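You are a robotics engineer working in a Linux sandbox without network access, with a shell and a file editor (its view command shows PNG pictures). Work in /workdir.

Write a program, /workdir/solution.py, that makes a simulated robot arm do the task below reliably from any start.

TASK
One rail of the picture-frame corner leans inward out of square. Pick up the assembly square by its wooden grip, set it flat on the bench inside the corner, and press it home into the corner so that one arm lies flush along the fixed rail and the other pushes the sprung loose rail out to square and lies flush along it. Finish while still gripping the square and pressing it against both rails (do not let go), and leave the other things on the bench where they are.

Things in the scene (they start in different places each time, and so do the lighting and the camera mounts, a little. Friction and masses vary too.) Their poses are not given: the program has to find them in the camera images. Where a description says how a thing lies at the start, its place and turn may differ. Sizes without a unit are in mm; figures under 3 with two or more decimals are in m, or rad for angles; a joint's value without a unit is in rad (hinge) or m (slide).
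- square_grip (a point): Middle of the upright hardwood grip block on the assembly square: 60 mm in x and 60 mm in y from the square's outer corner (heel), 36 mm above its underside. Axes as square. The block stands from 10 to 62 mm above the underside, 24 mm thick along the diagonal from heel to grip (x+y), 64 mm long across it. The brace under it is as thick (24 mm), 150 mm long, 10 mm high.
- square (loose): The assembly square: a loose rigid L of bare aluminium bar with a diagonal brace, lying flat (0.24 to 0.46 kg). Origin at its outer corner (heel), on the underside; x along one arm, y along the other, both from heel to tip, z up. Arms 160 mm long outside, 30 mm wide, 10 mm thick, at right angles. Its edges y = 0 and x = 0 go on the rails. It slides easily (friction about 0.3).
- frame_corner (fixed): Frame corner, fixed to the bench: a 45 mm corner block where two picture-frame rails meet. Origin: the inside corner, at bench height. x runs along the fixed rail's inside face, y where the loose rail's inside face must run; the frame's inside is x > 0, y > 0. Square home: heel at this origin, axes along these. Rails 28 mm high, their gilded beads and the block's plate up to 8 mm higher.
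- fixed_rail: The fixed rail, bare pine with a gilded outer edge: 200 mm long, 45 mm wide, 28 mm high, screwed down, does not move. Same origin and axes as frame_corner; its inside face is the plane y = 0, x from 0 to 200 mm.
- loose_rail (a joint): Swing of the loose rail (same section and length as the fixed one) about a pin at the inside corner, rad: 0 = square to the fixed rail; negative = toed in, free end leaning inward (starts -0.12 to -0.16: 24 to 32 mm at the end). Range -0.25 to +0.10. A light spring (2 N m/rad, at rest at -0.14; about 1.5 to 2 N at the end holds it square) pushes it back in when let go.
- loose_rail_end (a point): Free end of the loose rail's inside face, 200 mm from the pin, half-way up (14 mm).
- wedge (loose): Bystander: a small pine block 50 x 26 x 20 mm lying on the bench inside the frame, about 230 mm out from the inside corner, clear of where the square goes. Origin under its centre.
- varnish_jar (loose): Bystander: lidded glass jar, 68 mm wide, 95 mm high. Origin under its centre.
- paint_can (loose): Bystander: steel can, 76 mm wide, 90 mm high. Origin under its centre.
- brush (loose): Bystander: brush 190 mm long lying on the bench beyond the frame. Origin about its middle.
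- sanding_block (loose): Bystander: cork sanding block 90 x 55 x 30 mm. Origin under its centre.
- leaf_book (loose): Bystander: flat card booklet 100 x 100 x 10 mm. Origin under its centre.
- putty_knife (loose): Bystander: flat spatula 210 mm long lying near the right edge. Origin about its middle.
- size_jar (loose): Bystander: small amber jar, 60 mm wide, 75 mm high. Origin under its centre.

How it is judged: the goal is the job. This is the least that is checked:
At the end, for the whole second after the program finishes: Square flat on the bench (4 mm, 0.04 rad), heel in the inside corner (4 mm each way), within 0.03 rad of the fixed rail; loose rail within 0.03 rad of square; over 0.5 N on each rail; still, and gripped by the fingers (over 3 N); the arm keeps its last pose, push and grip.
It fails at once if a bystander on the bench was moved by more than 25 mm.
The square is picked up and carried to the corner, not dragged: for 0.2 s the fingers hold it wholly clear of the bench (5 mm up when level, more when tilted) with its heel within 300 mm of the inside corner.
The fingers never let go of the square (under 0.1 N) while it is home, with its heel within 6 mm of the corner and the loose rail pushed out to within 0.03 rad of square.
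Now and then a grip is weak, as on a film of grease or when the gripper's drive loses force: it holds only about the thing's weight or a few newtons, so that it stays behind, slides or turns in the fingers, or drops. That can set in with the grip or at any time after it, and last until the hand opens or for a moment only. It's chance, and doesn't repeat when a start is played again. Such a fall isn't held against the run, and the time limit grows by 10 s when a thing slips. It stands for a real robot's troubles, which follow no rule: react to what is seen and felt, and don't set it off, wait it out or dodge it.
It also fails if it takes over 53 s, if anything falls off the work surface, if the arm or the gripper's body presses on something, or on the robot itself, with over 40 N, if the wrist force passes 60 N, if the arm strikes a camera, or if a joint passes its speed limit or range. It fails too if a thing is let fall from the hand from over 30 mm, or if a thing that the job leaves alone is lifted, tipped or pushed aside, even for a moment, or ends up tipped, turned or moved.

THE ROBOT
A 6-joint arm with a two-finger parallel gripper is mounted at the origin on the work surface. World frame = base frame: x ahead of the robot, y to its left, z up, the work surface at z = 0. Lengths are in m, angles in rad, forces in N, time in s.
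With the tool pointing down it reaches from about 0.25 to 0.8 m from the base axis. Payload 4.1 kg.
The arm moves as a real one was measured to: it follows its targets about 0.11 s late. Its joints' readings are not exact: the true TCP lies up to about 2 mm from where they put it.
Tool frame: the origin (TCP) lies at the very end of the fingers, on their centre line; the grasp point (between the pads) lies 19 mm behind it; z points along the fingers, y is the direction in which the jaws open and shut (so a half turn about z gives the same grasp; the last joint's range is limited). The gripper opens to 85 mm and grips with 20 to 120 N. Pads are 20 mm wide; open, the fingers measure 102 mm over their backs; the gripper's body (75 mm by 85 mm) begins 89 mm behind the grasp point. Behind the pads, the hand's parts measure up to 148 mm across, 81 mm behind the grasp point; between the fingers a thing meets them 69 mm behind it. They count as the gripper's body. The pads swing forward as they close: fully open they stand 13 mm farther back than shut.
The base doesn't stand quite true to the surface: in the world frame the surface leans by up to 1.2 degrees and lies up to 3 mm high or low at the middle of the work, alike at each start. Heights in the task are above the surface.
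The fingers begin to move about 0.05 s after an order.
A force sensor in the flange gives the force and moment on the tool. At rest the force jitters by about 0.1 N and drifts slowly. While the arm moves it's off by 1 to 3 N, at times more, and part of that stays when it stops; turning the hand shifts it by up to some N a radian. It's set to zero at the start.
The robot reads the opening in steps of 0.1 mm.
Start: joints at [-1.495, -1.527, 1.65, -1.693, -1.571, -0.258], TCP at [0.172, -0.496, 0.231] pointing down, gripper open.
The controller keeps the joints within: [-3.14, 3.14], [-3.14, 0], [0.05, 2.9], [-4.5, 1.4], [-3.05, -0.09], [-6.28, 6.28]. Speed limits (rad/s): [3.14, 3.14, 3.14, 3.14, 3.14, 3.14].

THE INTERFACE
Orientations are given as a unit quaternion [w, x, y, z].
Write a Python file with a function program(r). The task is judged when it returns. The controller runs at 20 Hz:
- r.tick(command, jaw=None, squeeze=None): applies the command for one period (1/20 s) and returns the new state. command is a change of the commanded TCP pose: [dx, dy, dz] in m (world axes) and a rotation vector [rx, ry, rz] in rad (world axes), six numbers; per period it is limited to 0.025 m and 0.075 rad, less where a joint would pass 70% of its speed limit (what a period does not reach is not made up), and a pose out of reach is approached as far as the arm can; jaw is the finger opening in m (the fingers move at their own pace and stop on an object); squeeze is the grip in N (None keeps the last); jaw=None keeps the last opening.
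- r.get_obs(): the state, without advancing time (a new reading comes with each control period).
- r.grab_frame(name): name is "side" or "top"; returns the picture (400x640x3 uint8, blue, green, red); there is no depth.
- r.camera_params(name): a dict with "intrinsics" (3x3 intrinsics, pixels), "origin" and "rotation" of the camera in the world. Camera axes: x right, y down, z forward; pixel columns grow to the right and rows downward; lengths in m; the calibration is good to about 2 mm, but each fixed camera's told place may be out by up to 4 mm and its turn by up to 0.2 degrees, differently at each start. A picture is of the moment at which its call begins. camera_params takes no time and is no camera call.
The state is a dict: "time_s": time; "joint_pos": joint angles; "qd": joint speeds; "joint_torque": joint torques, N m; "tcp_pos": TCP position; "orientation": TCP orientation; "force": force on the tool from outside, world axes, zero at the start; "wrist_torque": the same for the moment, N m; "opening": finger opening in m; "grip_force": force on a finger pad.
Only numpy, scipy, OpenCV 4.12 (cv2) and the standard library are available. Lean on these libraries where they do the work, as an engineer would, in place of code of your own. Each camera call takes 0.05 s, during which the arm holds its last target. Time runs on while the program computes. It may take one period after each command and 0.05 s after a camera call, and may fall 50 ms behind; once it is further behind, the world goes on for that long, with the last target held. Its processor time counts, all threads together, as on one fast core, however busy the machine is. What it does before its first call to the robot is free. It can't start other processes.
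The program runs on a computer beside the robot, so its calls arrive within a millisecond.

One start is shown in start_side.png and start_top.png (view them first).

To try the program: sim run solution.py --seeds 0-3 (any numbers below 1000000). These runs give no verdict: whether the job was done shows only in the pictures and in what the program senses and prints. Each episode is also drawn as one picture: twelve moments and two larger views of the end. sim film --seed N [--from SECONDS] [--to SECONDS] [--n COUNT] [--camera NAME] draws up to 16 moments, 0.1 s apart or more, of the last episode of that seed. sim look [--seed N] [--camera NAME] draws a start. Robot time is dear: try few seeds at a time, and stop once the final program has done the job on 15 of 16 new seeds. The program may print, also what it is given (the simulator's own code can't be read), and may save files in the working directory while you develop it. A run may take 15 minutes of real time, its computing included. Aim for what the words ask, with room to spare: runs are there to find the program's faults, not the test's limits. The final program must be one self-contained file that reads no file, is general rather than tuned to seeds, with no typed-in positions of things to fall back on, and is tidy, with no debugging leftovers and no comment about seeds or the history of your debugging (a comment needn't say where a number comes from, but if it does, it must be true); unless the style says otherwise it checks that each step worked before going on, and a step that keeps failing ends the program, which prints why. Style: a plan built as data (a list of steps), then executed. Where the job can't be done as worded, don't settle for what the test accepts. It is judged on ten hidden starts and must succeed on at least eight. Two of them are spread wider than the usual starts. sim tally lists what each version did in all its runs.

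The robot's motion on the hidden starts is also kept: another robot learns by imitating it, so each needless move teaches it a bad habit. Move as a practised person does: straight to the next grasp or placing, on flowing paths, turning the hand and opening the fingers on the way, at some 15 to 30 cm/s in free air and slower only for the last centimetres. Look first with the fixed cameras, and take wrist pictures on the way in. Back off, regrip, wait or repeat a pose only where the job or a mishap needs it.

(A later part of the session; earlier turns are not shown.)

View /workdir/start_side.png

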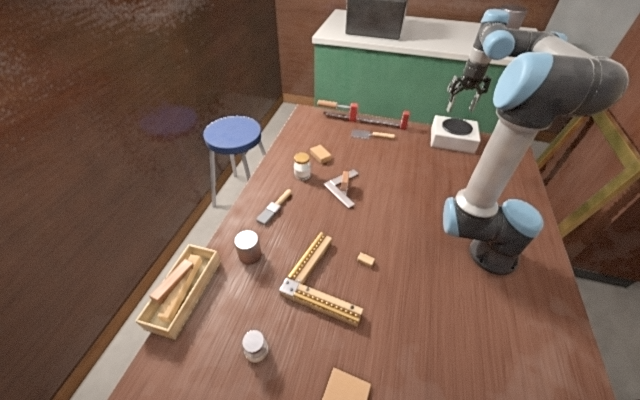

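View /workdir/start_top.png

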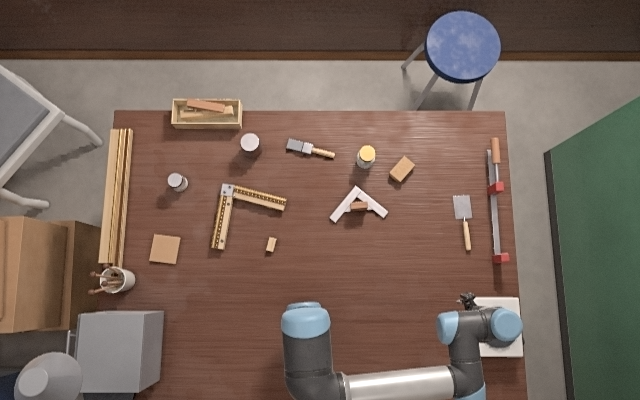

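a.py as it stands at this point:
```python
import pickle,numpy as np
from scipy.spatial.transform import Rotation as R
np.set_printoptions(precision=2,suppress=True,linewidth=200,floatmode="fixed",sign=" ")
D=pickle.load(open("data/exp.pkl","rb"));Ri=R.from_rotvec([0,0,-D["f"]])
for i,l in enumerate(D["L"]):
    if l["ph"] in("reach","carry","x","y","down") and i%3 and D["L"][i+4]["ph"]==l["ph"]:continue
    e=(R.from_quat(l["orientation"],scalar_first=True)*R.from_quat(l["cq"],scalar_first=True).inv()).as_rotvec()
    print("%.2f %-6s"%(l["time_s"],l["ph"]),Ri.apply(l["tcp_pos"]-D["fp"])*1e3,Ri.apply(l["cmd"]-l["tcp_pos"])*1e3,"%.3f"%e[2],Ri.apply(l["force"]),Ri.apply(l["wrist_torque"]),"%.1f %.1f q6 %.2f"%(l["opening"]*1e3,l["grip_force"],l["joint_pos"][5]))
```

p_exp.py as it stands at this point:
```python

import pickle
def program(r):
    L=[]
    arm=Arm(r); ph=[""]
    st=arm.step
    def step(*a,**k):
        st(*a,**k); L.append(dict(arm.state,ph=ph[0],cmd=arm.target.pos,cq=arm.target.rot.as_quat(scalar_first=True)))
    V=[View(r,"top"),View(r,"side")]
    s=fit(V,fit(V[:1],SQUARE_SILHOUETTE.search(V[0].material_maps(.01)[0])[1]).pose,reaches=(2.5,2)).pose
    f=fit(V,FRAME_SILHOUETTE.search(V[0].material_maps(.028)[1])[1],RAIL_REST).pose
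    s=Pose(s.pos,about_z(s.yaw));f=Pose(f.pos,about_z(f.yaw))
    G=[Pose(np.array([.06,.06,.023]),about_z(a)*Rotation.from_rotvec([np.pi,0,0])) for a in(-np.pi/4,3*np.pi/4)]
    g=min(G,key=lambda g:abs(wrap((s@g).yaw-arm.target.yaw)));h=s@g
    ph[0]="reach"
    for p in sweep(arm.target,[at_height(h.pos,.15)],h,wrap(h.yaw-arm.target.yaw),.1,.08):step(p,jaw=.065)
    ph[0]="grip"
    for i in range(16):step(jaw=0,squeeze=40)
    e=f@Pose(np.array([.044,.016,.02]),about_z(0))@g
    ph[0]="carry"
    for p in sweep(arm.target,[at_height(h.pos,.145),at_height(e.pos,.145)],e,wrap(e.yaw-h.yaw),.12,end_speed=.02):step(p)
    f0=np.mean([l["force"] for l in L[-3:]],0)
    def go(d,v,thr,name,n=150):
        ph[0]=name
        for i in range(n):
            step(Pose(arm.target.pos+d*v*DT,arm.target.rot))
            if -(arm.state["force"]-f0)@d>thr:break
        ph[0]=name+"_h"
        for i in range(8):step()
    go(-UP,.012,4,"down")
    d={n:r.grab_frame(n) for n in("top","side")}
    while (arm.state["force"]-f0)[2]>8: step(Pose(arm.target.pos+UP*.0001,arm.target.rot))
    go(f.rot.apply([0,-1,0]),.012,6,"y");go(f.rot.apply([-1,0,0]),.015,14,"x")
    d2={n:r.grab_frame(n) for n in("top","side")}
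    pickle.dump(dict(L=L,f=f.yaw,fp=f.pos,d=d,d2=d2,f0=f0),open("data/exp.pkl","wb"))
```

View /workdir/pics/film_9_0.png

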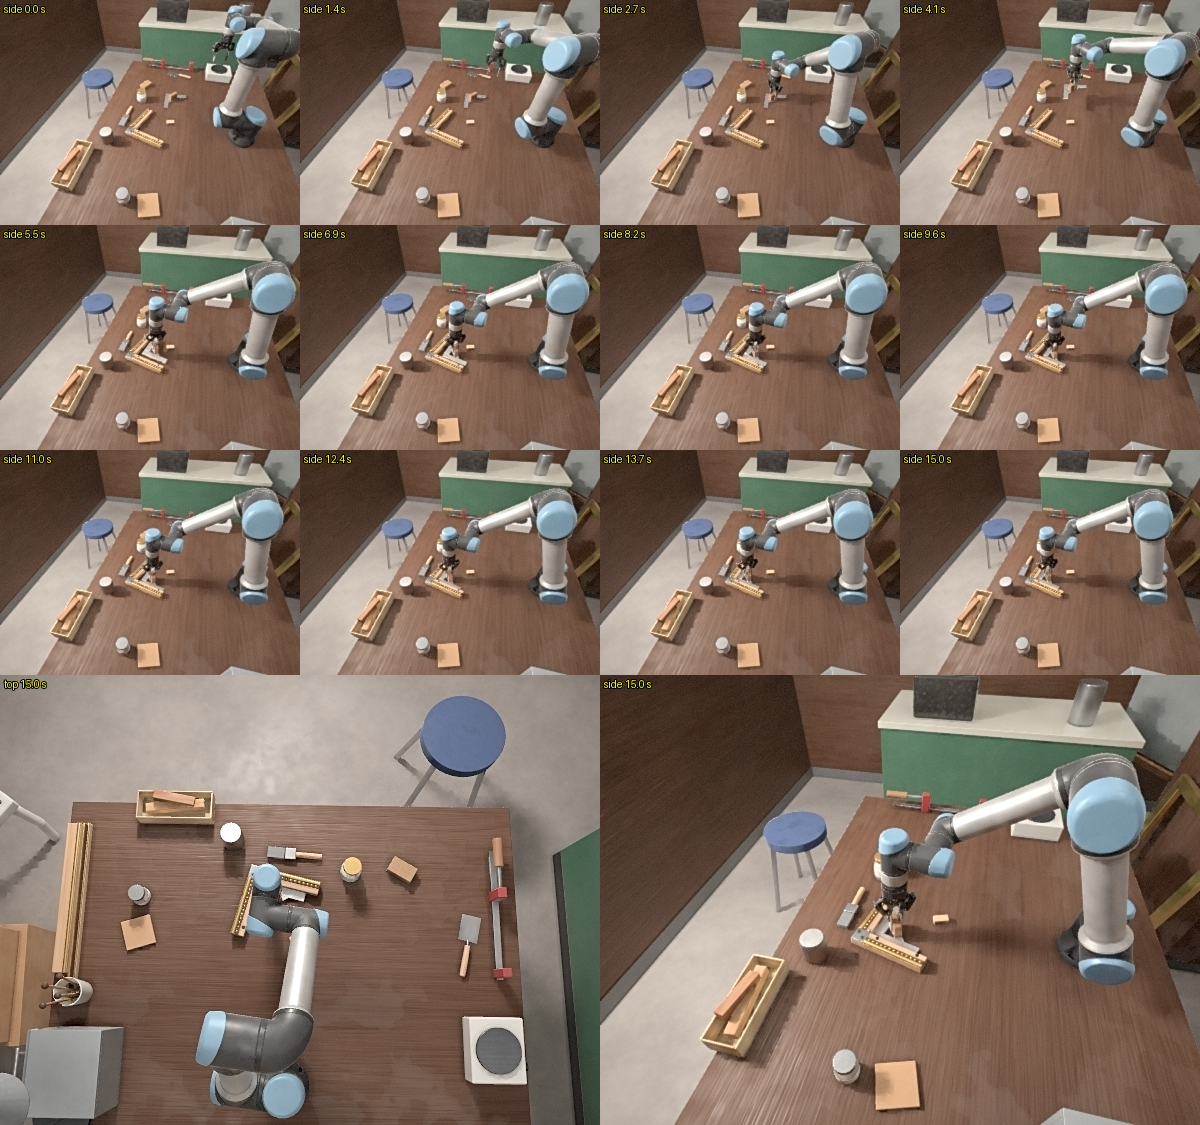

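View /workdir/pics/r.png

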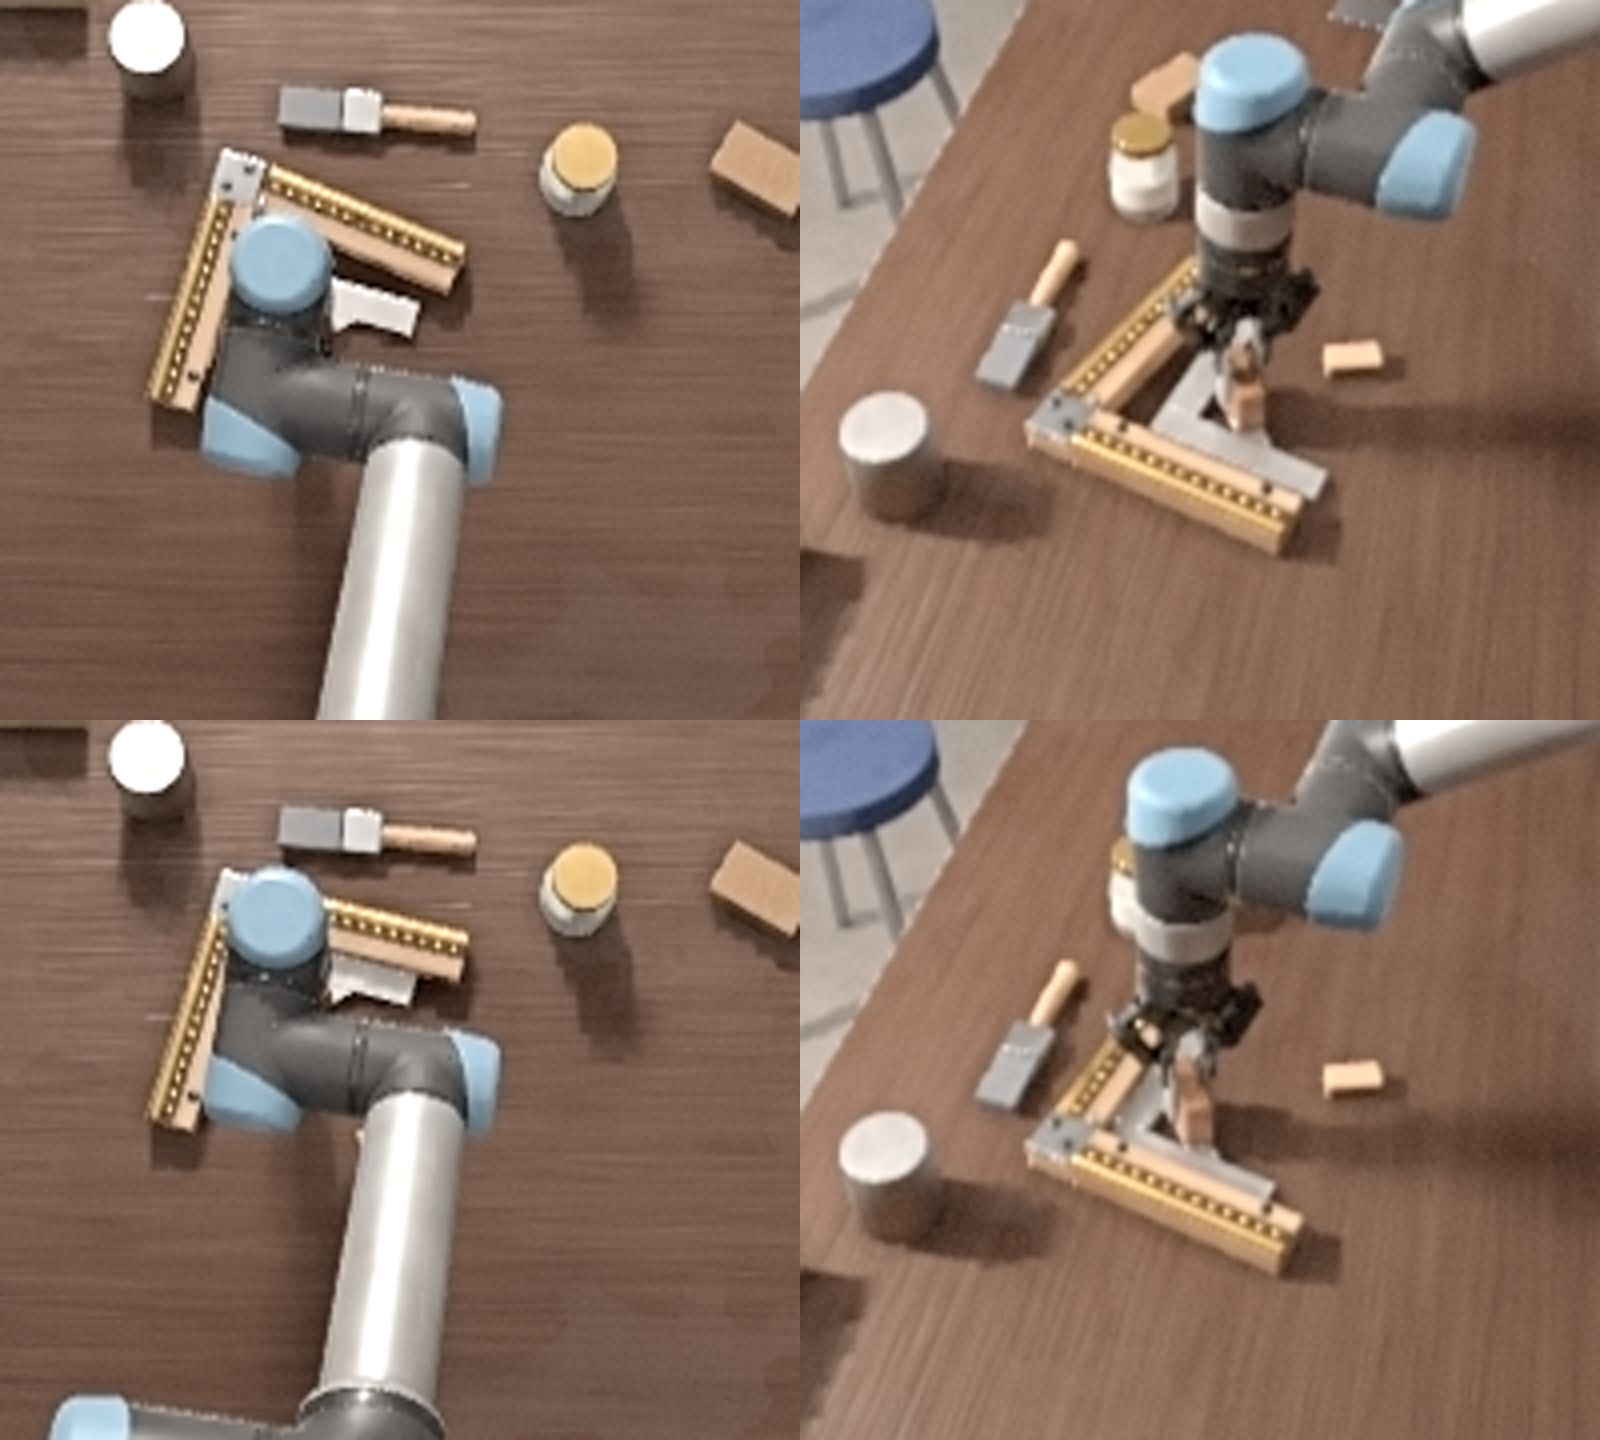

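```bash
cd /workdir; python3 - <<'E'
s=open("p_exp.py").read()
s=s.replace("squeeze=40","squeeze=20")
a=s.index('    go(-UP,.012,4,"down")');b=s.index("    d2=")
s=s[:a]+'''    go(-UP,.02,4,"down",10)
    go(f.rot.apply([0,-1,0]),.012,6,"y");go(f.rot.apply([0,1,0]),.02,60,"y",6)
    go(-UP,.015,2,"down");go(-UP,.002,42,"dn",35);d=0
'''+s[b:]
open("p_exp2.py","w").write(s)
E
cat p_vision.py p_motion.py p_exp2.py > exp.py; sim run exp.py --seeds 3; python3 a.py | grep -v reach
```

```text
seed 3: ran (14.36 s, 0.26 s of it while the program computed)
  peaks (forces smoothed over 0.04 s; joint_speed as a share of its limit): {'wrist_N': 41.98, 'joint_speed': 0.55}
seed 3 drawn, picture: /workdir/pics/film_10_3.png
1 run
2.66 grip   [  40.98  627.44   23.79] [-0.08  0.10 -1.44] -0.000 [-0.00  0.31 -1.05] [ 0.00  0.00  0.01] 65.0 0.0 q6 0.45
2.71 grip   [  40.99  627.42   22.78] [-0.10  0.11 -0.43] -0.000 [ 0.34  0.39 -0.95] [ 0.00 -0.01 -0.00] 59.1 0.0 q6 0.45
2.76 grip   [  40.96  627.46   22.43] [-0.07  0.08 -0.08] -0.000 [ 0.34  0.31 -0.55] [ 0.01  0.00 -0.00] 51.6 0.0 q6 0.45
2.81 grip   [  40.93  627.50   22.35] [-0.03  0.04 -0.00] 0.000 [ 0.01  0.41 -0.47] [-0.00  0.00  0.01] 44.1 0.0 q6 0.45
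2.86 grip   [  40.91  627.52   22.34] [-0.01  0.02  0.01] 0.000 [ 0.05  0.53 -0.48] [ 0.00  0.01  0.00] 36.6 0.0 q6 0.45
2.91 grip   [  40.90  627.53   22.34] [-0.01  0.01  0.01] 0.000 [ 0.33  0.38 -0.50] [ 0.01 -0.00  0.01] 29.1 0.0 q6 0.45
2.96 grip   [  40.92  627.65   22.48] [-0.03 -0.11 -0.13] -0.000 [ 2.10  3.17  1.08] [ 0.62 -0.68 -0.05] 23.2 22.1 q6 0.45
3.01 grip   [  40.85  627.64   22.54] [ 0.04 -0.10 -0.19] 0.000 [-0.63  0.66  1.05] [ 0.11 -0.18 -0.00] 23.2 22.0 q6 0.45
3.06 grip   [  40.85  627.64   22.53] [ 0.04 -0.11 -0.18] 0.000 [-0.52  0.28  1.09] [ 0.11 -0.20 -0.01] 23.2 22.1 q6 0.45
3.11 grip   [  40.85  627.64   22.53] [ 0.04 -0.11 -0.18] 0.000 [-0.69  0.37  0.89] [ 0.09 -0.22  0.01] 23.2 22.1 q6 0.45
3.16 grip   [  40.85  627.64   22.53] [ 0.04 -0.11 -0.18] 0.000 [-0.64  0.46  0.96] [ 0.10 -0.18 -0.01] 23.2 22.1 q6 0.45
3.21 grip   [  40.85  627.64   22.53] [ 0.04 -0.11 -0.18] 0.000 [-0.42  0.41  0.86] [ 0.09 -0.19  0.00] 23.2 22.1 q6 0.45
3.26 grip   [  40.85  627.64   22.53] [ 0.04 -0.11 -0.18] 0.000 [-0.50  0.44  1.30] [ 0.09 -0.23  0.00] 23.2 22.1 q6 0.45
3.31 grip   [  40.85  627.64   22.53] [ 0.04 -0.11 -0.18] 0.000 [-0.50  0.27  1.32] [ 0.09 -0.20  0.00] 23.2 22.1 q6 0.45
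3.36 grip   [  40.85  627.64   22.53] [ 0.04 -0.11 -0.18] 0.000 [-0.63  0.56  1.13] [ 0.08 -0.22  0.01] 23.2 22.1 q6 0.45
3.41 grip   [  40.85  627.64   22.53] [ 0.04 -0.11 -0.18] 0.000 [-0.61  0.65  1.17] [ 0.09 -0.20 -0.01] 23.2 22.1 q6 0.45
3.56 carry  [  41.14  627.23   23.68] [-0.25  0.31  6.35] -0.000 [ 0.33  0.06 -5.34] [-0.01  0.01 -0.01] 23.2 22.1 q6 0.45
3.71 carry  [  41.24  627.11   36.44] [-0.34  0.42 16.63] -0.000 [ 0.01 -0.12 -5.78] [ 0.04 -0.00 -0.02] 23.2 22.1 q6 0.45
3.86 carry  [  41.14  627.22   64.65] [-0.23  0.14 26.13] -0.000 [ 0.47 -0.42 -6.34] [ 0.02 -0.01  0.01] 23.2 22.1 q6 0.45
4.01 carry  [  41.37  624.23  103.94] [  1.13 -10.71  24.99] 0.004 [-0.51  2.88 -3.64] [ 0.33  0.05  0.01] 23.2 22.1 q6 0.46
4.16 carry  [  43.85  601.32  135.37] [  2.90 -24.95   9.15] 0.060 [-1.34  1.77 -2.65] [ 0.24  0.04  0.01] 23.2 22.2 q6 0.50
4.31 carry  [  48.15  562.67  144.18] [  2.94 -24.29   0.68] 0.114 [-0.56  0.83 -3.79] [-0.08  0.01  0.01] 23.2 22.1 q6 0.66
4.46 carry  [  52.37  526.66  144.60] [  2.63 -22.43   0.26] 0.122 [ 0.51  0.96 -3.75] [ 0.04 -0.01  0.02] 23.2 22.1 q6 0.87
4.61 carry  [  56.33  492.42  144.57] [  2.58 -22.34   0.29] 0.122 [-0.60  0.77 -4.30] [ 0.04  0.01  0.01] 23.2 22.1 q6 1.09
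4.76 carry  [  60.24  458.25  144.57] [  2.58 -22.33   0.29] 0.122 [ 0.04  0.86 -5.06] [ 0.05 -0.00  0.01] 23.2 22.1 q6 1.31
4.91 carry  [  64.16  424.10  144.58] [  2.57 -22.33   0.28] 0.122 [ 0.06  0.33 -5.28] [ 0.05 -0.00  0.00] 23.2 22.1 q6 1.54
5.06 carry  [  68.07  389.94  144.57] [  2.56 -22.33   0.28] 0.122 [-0.80  2.27 -4.09] [ 0.07  0.00  0.02] 23.2 22.1 q6 1.77
5.21 carry  [  71.98  355.80  144.58] [  2.56 -22.34   0.27] 0.122 [ 0.61  2.99 -4.78] [ 0.07 -0.00  0.01] 23.2 22.1 q6 2.00
5.36 carry  [  75.89  321.65  144.59] [  2.56 -22.35   0.27] 0.122 [-0.80  2.17 -3.60] [ 0.07 -0.02  0.02] 23.2 22.1 q6 2.24
5.51 carry  [  79.80  287.50  144.58] [  2.55 -22.36   0.28] 0.122 [ 0.39  2.59 -5.51] [ 0.06 -0.03  0.00] 23.2 22.1 q6 2.48
5.66 carry  [  83.72  253.36  144.58] [  2.55 -22.37   0.28] 0.122 [ 0.75  2.66 -3.70] [ 0.07 -0.05  0.04] 23.2 22.1 q6 2.72
5.81 carry  [  87.62  219.23  144.58] [  2.55 -22.39   0.28] 0.122 [ 0.84  2.56 -4.20] [ 0.06 -0.04  0.03] 23.2 22.1 q6 2.97
5.96 carry  [  91.54  185.10  144.58] [  2.55 -22.42   0.28] 0.122 [ 0.38  2.78 -4.16] [ 0.07 -0.04  0.04] 23.2 22.1 q6 3.22
6.11 carry  [  95.50  149.95  144.58] [  3.01 -25.93  -0.35] 0.109 [ 0.88  3.61 -3.17] [ 0.15 -0.05  0.03] 23.2 22.1 q6 3.48
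6.26 carry  [  99.67  110.78  139.54] [  2.96 -22.84 -13.01] 0.047 [ 1.66  0.05 -2.12] [-0.12 -0.05  0.01] 23.2 22.1 q6 3.70
6.41 carry  [ 102.85   82.87  113.32] [  1.14  -6.74 -23.30] 0.005 [ 0.39 -0.41 -4.05] [-0.32 -0.10 -0.00] 23.2 22.1 q6 3.80
6.56 carry  [ 104.23   76.31   80.30] [ -0.23  -0.31 -15.69] 0.001 [ 1.62  1.92 -4.86] [ 0.00 -0.08  0.01] 23.2 22.1 q6 3.82
6.71 carry  [ 104.42   75.96   59.14] [-0.42  0.04 -8.65] 0.000 [ 1.59  1.83 -5.10] [ 0.05 -0.05  0.03] 23.2 22.1 q6 3.83
6.76 carry  [ 104.41   75.97   54.41] [-0.41  0.03 -7.06] 0.000 [ 0.82  1.78 -4.55] [ 0.05 -0.06  0.03] 23.2 22.1 q6 3.83
6.81 carry  [ 104.41   75.97   50.52] [-0.41  0.03 -5.74] 0.000 [ 1.48  2.10 -4.57] [ 0.06 -0.07  0.02] 23.2 22.1 q6 3.83
6.86 carry  [ 104.40   75.97   47.34] [-0.40  0.03 -4.34] 0.000 [ 1.70  1.89 -5.01] [ 0.06 -0.06  0.01] 23.2 22.1 q6 3.83
7.01 down   [ 104.36   75.97   41.83] [-0.36  0.03 -1.83] -0.000 [ 1.35  2.61 -4.29] [ 0.04 -0.06  0.02] 23.2 22.1 q6 3.83
7.16 down   [ 104.30   75.97   38.70] [-0.30  0.03 -1.70] 0.000 [ 1.45  2.70 -4.05] [ 0.05 -0.07  0.01] 23.2 22.1 q6 3.83
7.21 down   [ 104.29   75.97   37.70] [-0.29  0.03 -1.70] 0.000 [ 1.20  2.19 -4.00] [ 0.04 -0.06  0.02] 23.2 22.1 q6 3.83
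7.26 down   [ 104.30   75.97   36.70] [-0.30  0.03 -1.70] 0.000 [ 1.20  2.65 -4.29] [ 0.05 -0.05  0.02] 23.2 22.1 q6 3.83
7.31 down   [ 104.29   75.97   35.70] [-0.29  0.03 -1.70] 0.000 [ 1.67  2.83 -4.51] [ 0.03 -0.06  0.03] 23.2 22.1 q6 3.83
7.36 down   [ 104.29   75.97   34.71] [-0.29  0.03 -1.71] 0.000 [ 1.73  2.47 -4.48] [ 0.06 -0.05  0.02] 23.2 22.1 q6 3.83
7.41 down_h [ 104.30   75.97   33.73] [-0.30  0.03 -0.73] 0.000 [ 1.49  2.25 -4.71] [ 0.06 -0.04  0.01] 23.2 22.1 q6 3.83
7.46 down_h [ 104.36   75.97   33.09] [-0.36  0.03 -0.09] -0.000 [ 1.95  2.43 -4.59] [ 0.05 -0.08  0.03] 23.2 22.1 q6 3.83
7.51 down_h [ 104.35   75.97   32.83] [-0.35  0.03  0.17] -0.000 [ 1.67  2.60 -4.71] [ 0.04 -0.07  0.02] 23.2 22.1 q6 3.83
7.56 down_h [ 104.33   75.97   32.75] [-0.33  0.03  0.25] 0.000 [ 1.60  2.46 -4.38] [ 0.05 -0.05  0.01] 23.2 22.1 q6 3.83
7.61 down_h [ 104.31   75.97   32.73] [-0.31  0.03  0.27] 0.000 [ 1.50  2.49 -4.29] [ 0.06 -0.06  0.01] 23.2 22.1 q6 3.83
7.66 down_h [ 104.31   75.97   32.72] [-0.31  0.03  0.28] 0.000 [ 1.52  2.55 -4.28] [ 0.04 -0.05  0.04] 23.2 22.1 q6 3.83
7.71 down_h [ 104.30   75.97   32.72] [-0.30  0.03  0.28] 0.000 [ 1.67  2.48 -4.07] [ 0.04 -0.06  0.02] 23.2 22.1 q6 3.83
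7.76 down_h [ 104.30   75.97   32.73] [-0.30  0.03  0.27] 0.000 [ 1.58  2.56 -4.15] [ 0.05 -0.07  0.02] 23.2 22.1 q6 3.83
7.91 y      [ 104.29   75.28   32.72] [-0.29 -1.08  0.28] -0.000 [ 1.55  2.79 -4.18] [ 0.05 -0.05  0.04] 23.2 22.1 q6 3.83
8.06 y      [ 104.29   73.56   32.72] [-0.29 -1.16  0.28] -0.000 [ 1.30  2.73 -4.09] [ 0.04 -0.08  0.01] 23.2 22.1 q6 3.83
8.21 y      [ 104.29   71.76   32.72] [-0.29 -1.16  0.28] 0.000 [ 1.92  3.11 -4.76] [ 0.07 -0.06  0.01] 23.2 22.1 q6 3.83
8.36 y      [ 104.30   69.96   32.72] [-0.30 -1.16  0.28] 0.000 [ 1.42  2.86 -4.33] [ 0.07 -0.05  0.01] 23.2 22.1 q6 3.84
8.51 y      [ 104.29   68.17   32.73] [-0.29 -1.17  0.27] 0.000 [ 1.49  3.06 -4.64] [ 0.07 -0.06  0.02] 23.2 22.1 q6 3.84
8.66 y      [ 104.30   66.37   32.72] [-0.30 -1.17  0.28] 0.000 [ 1.41  2.30 -4.61] [ 0.05 -0.05  0.02] 23.2 22.1 q6 3.85
8.81 y      [ 104.29   64.57   32.73] [-0.29 -1.17  0.27] 0.000 [ 1.43  2.78 -4.53] [ 0.06 -0.07  0.02] 23.2 22.1 q6 3.85
8.96 y      [ 104.30   62.77   32.72] [-0.30 -1.17  0.28] 0.000 [ 1.21  2.49 -4.50] [ 0.06 -0.07  0.02] 23.2 22.1 q6 3.85
9.11 y      [ 104.30   60.97   32.72] [-0.30 -1.17  0.28] 0.000 [ 1.32  2.19 -4.61] [ 0.05 -0.05  0.02] 23.2 22.1 q6 3.86
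9.26 y      [ 104.30   59.17   32.73] [-0.30 -1.17  0.27] 0.000 [ 1.79  2.57 -4.17] [ 0.05 -0.05  0.03] 23.2 22.1 q6 3.86
9.36 y      [ 104.29   57.97   32.72] [-0.29 -1.17  0.28] 0.000 [ 1.82  2.65 -4.25] [ 0.07 -0.05  0.01] 23.2 22.1 q6 3.87
9.41 y      [ 104.29   57.39   32.72] [-0.29 -1.19  0.28] 0.000 [ 1.64  3.40 -4.43] [ 0.36 -0.04  0.07] 23.2 22.2 q6 3.87
9.46 y      [ 104.24   57.00   32.76] [-0.24 -1.40  0.24] -0.000 [ 1.79  6.27 -3.48] [ 1.14 -0.05  0.16] 23.2 22.3 q6 3.87
9.51 y      [ 104.19   56.65   32.80] [-0.19 -1.65  0.20] -0.000 [ 1.30  8.62 -2.77] [ 1.90 -0.11  0.27] 23.2 22.4 q6 3.87
9.56 y_h    [ 104.13   56.32   32.84] [-0.13 -1.32  0.16] -0.000 [ 1.19 10.25 -2.49] [ 2.34 -0.06  0.30] 23.2 22.4 q6 3.87
9.61 y_h    [ 104.10   56.06   32.86] [-0.10 -1.06  0.14] -0.000 [ 1.21 10.61 -2.94] [ 2.52  0.08  0.31] 23.2 22.4 q6 3.87
9.66 y_h    [ 104.08   55.99   32.87] [-0.08 -0.99  0.13] -0.000 [ 1.10 11.06 -2.82] [ 2.70 -0.00  0.34] 23.2 22.5 q6 3.87
9.71 y_h    [ 104.08   55.97   32.88] [-0.08 -0.97  0.12] -0.000 [ 1.29 11.36 -2.75] [ 2.75  0.00  0.36] 23.2 22.5 q6 3.87
9.76 y_h    [ 104.07   55.97   32.88] [-0.07 -0.97  0.12] -0.000 [ 1.10 11.25 -2.69] [ 2.78 -0.01  0.36] 23.2 22.5 q6 3.87
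9.81 y_h    [ 104.07   55.97   32.88] [-0.07 -0.97  0.12] -0.000 [ 1.35 11.45 -2.89] [ 2.76 -0.03  0.36] 23.2 22.5 q6 3.87
9.86 y_h    [ 104.07   55.97   32.87] [-0.07 -0.97  0.13] -0.000 [ 1.56 11.25 -2.81] [ 2.76 -0.02  0.36] 23.2 22.5 q6 3.87
9.91 y_h    [ 104.07   55.97   32.88] [-0.07 -0.97  0.12] -0.000 [ 1.26 11.30 -2.59] [ 2.76 -0.03  0.37] 23.2 22.5 q6 3.87
10.01 y      [ 104.11   56.29   32.84] [-0.11  0.71  0.16] -0.000 [ 1.39  8.56 -3.97] [ 1.93 -0.05  0.25] 23.2 22.3 q6 3.87
10.06 y      [ 104.21   56.72   32.78] [-0.21  1.28  0.22] -0.000 [ 1.51  4.79 -5.10] [ 0.94  0.02  0.12] 23.2 22.2 q6 3.87
10.11 y      [ 104.27   57.30   32.73] [-0.27  1.70  0.27] -0.000 [ 1.44  2.30 -4.81] [ 0.13 -0.06  0.02] 23.2 22.2 q6 3.87
10.16 y      [ 104.29   58.07   32.72] [-0.29  1.93  0.28] -0.000 [ 1.31  2.30 -4.44] [ 0.04 -0.07  0.05] 23.2 22.2 q6 3.87
10.21 y      [ 104.29   59.02   32.73] [-0.29  1.98  0.27] -0.000 [ 1.47  2.33 -4.33] [ 0.04 -0.06  0.02] 23.2 22.2 q6 3.86
10.26 y_h    [ 104.30   59.98   32.72] [-0.30  1.02  0.28] -0.000 [ 1.41  3.27 -4.18] [ 0.11 -0.05  0.01] 23.2 22.2 q6 3.86
10.31 y_h    [ 104.29   60.59   32.72] [-0.29  0.41  0.28] -0.000 [ 1.76  2.96 -4.45] [ 0.12 -0.06  0.03] 23.2 22.2 q6 3.86
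10.36 y_h    [ 104.29   60.85   32.72] [-0.29  0.15  0.28] -0.000 [ 1.56  2.80 -4.46] [ 0.07 -0.06  0.02] 23.2 22.2 q6 3.86
10.41 y_h    [ 104.29   60.95   32.73] [-0.29  0.05  0.27] -0.000 [ 1.51  2.49 -4.64] [ 0.06 -0.06  0.01] 23.2 22.2 q6 3.86
10.46 y_h    [ 104.29   60.98   32.72] [-0.29  0.02  0.28] -0.000 [ 1.83  2.46 -4.44] [ 0.05 -0.05  0.03] 23.2 22.2 q6 3.86
10.51 y_h    [ 104.30   60.98   32.72] [-0.30  0.02  0.28] -0.000 [ 1.57  2.47 -4.50] [ 0.05 -0.06  0.01] 23.2 22.2 q6 3.86
10.56 y_h    [ 104.29   60.98   32.72] [-0.29  0.02  0.28] -0.000 [ 1.66  2.15 -4.55] [ 0.04 -0.06  0.02] 23.2 22.2 q6 3.86
10.61 y_h    [ 104.30   60.98   32.72] [-0.30  0.02  0.28] -0.000 [ 1.49  2.30 -4.51] [ 0.06 -0.06  0.01] 23.2 22.2 q6 3.86
10.76 down   [ 104.25   60.98   31.88] [-0.25  0.02 -1.13] 0.000 [ 1.62  2.28 -4.71] [ 0.05 -0.07  0.02] 23.2 22.2 q6 3.86
10.91 down   [ 104.29   60.98   29.71] [-0.29  0.02 -1.21] 0.000 [ 1.47  2.43 -3.81] [ 0.04 -0.05  0.02] 23.2 22.2 q6 3.86
11.06 down   [ 104.30   60.98   27.46] [-0.30  0.02 -1.21] 0.000 [ 1.76  2.18 -3.78] [ 0.02 -0.05  0.02] 23.2 22.2 q6 3.86
11.21 down   [ 104.30   60.98   25.21] [-0.30  0.02 -1.21] 0.000 [ 1.12  2.27 -4.00] [ 0.04 -0.07  0.03] 23.2 22.2 q6 3.86
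11.36 down   [ 104.30   60.98   22.96] [-0.30  0.02 -1.21] 0.000 [ 1.60  2.25 -4.21] [ 0.05 -0.06  0.02] 23.2 22.2 q6 3.86
11.46 down   [ 104.30   60.98   21.47] [-0.30  0.02 -1.22] 0.000 [ 1.77  2.50 -4.47] [ 0.06 -0.06  0.02] 23.2 22.2 q6 3.86
11.51 down   [ 104.30   60.98   20.71] [-0.30  0.02 -1.21] 0.000 [ 1.67  2.17 -4.52] [ 0.05 -0.06  0.02] 23.2 22.2 q6 3.86
11.56 down   [ 104.30   60.98   19.96] [-0.30  0.02 -1.21] 0.000 [ 1.33  2.65 -3.84] [ 0.14 -0.03  0.03] 23.2 22.3 q6 3.86
11.61 down   [ 104.06   60.92   19.46] [-0.06  0.08 -1.46] 0.000 [ 3.52 -0.17  9.34] [-0.30 -1.12  0.00] 23.2 23.3 q6 3.86
11.66 down_h [ 103.72   60.89   19.14] [ 0.28  0.11 -1.14] 0.000 [ 5.34 -0.78 18.21] [-0.22 -1.79 -0.01] 23.2 23.2 q6 3.86
11.71 down_h [ 103.51   60.90   19.00] [ 0.49  0.10 -1.00] 0.000 [ 6.91 -1.23 22.11] [-0.17 -2.24 -0.01] 23.2 24.0 q6 3.86
11.76 down_h [ 103.40   60.92   19.00] [ 0.60  0.08 -1.00] 0.000 [ 7.34 -0.40 22.48] [-0.04 -2.38 -0.02] 23.2 24.1 q6 3.86
11.81 down_h [ 103.37   60.94   18.99] [ 0.63  0.06 -0.99] 0.000 [ 7.50 -0.46 22.40] [-0.03 -2.41 -0.00] 23.2 24.1 q6 3.86
11.86 down_h [ 103.36   60.94   19.00] [ 0.64  0.06 -1.00] 0.000 [ 7.31 -0.16 22.39] [-0.02 -2.42 -0.02] 23.2 24.1 q6 3.86
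11.91 down_h [ 103.36   60.94   19.00] [ 0.64  0.06 -1.00] 0.000 [ 7.27 -0.21 22.29] [ 0.00 -2.44 -0.03] 23.2 24.1 q6 3.86
11.96 down_h [ 103.36   60.94   19.00] [ 0.64  0.06 -1.00] 0.000 [ 7.43 -0.41 22.39] [-0.01 -2.44 -0.03] 23.2 24.1 q6 3.86
12.01 down_h [ 103.35   60.95   19.00] [ 0.65  0.05 -1.00] 0.000 [ 7.36 -0.12 22.47] [-0.00 -2.44 -0.02] 23.2 24.1 q6 3.86
12.06 dn     [ 103.36   60.94   18.99] [ 0.64  0.06 -1.09] 0.000 [ 7.44 -0.26 22.86] [-0.02 -2.46 -0.02] 23.2 24.2 q6 3.86
12.11 dn     [ 103.34   60.93   18.96] [ 0.66  0.07 -1.16] 0.000 [ 7.69 -0.54 23.86] [-0.07 -2.49 -0.01] 23.2 24.3 q6 3.86
12.16 dn     [ 103.32   60.93   18.94] [ 0.68  0.07 -1.24] 0.000 [ 8.06 -0.36 22.29] [-0.05 -2.50 -0.01] 23.2 24.2 q6 3.86
12.21 dn     [ 103.26   60.94   18.91] [ 0.74  0.06 -1.31] 0.000 [ 8.35 -0.41 26.28] [ 0.00 -2.59 -0.00] 23.2 24.6 q6 3.86
12.26 dn     [ 103.18   60.96   18.89] [ 0.82  0.04 -1.39] 0.000 [ 8.59 -0.15 28.31] [ 0.03 -2.82 -0.02] 23.2 24.9 q6 3.86
12.31 dn     [ 103.12   60.97   18.87] [ 0.88  0.03 -1.47] 0.000 [ 8.28 -0.11 28.91] [ 0.02 -2.62  0.01] 23.2 25.0 q6 3.86
12.36 dn     [ 103.10   60.97   18.83] [ 0.90  0.03 -1.53] 0.000 [10.74 -0.11 32.61] [ 0.02 -3.43 -0.02] 23.2 25.3 q6 3.86
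12.41 dn     [ 103.01   60.99   18.82] [ 0.99  0.01 -1.62] 0.000 [  9.89   0.39  32.81] [ 0.07 -3.18 -0.01] 23.2 25.4 q6 3.86
12.46 dn     [ 102.95   61.00   18.78] [ 1.05  0.00 -1.68] 0.000 [ 11.33   0.34  34.82] [ 0.09 -3.46 -0.02] 23.2 25.6 q6 3.86
12.51 dn     [ 102.91   61.00   18.77] [ 1.09  0.00 -1.77] 0.000 [ 10.74   0.08  35.02] [ 0.10 -3.26  0.00] 23.2 25.6 q6 3.86
12.56 dn     [ 102.81   61.01   18.76] [ 1.19 -0.01 -1.86] 0.000 [ 11.23   0.22  37.40] [ 0.12 -3.51 -0.02] 23.2 25.9 q6 3.86
12.61 dn_h   [ 102.77   61.02   18.72] [ 1.23 -0.02 -1.82] 0.000 [12.66 -0.11 39.23] [ 0.09 -3.85  0.00] 23.2 26.0 q6 3.86
12.66 dn_h   [ 102.77   61.01   18.72] [ 1.23 -0.01 -1.82] 0.000 [ 12.89   0.10  39.74] [ 0.09 -3.97  0.00] 23.2 26.1 q6 3.86
12.71 dn_h   [ 102.77   61.01   18.72] [ 1.23 -0.01 -1.82] 0.000 [ 13.07   0.15  39.77] [ 0.10 -3.96 -0.01] 23.2 26.1 q6 3.86
12.76 dn_h   [ 102.77   61.01   18.71] [ 1.23 -0.01 -1.81] 0.000 [13.31 -0.04 39.98] [ 0.10 -3.98 -0.01] 23.2 26.1 q6 3.86
12.81 dn_h   [ 102.76   61.01   18.72] [ 1.24 -0.01 -1.82] 0.000 [ 12.96   0.05  39.92] [ 0.11 -3.95 -0.00] 23.2 26.1 q6 3.86
12.86 dn_h   [ 102.76   61.01   18.72] [ 1.24 -0.01 -1.82] 0.000 [ 12.94   0.18  39.74] [ 0.11 -3.97 -0.02] 23.2 26.1 q6 3.86
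12.91 dn_h   [ 102.77   61.01   18.72] [ 1.23 -0.01 -1.82] 0.000 [12.95 -0.04 39.87] [ 0.12 -3.97 -0.03] 23.2 26.1 q6 3.86
12.96 dn_h   [ 102.77   61.01   18.72] [ 1.23 -0.01 -1.82] 0.000 [ 13.03   0.11  39.94] [ 0.11 -3.97 -0.00] 23.2 26.1 q6 3.86
```

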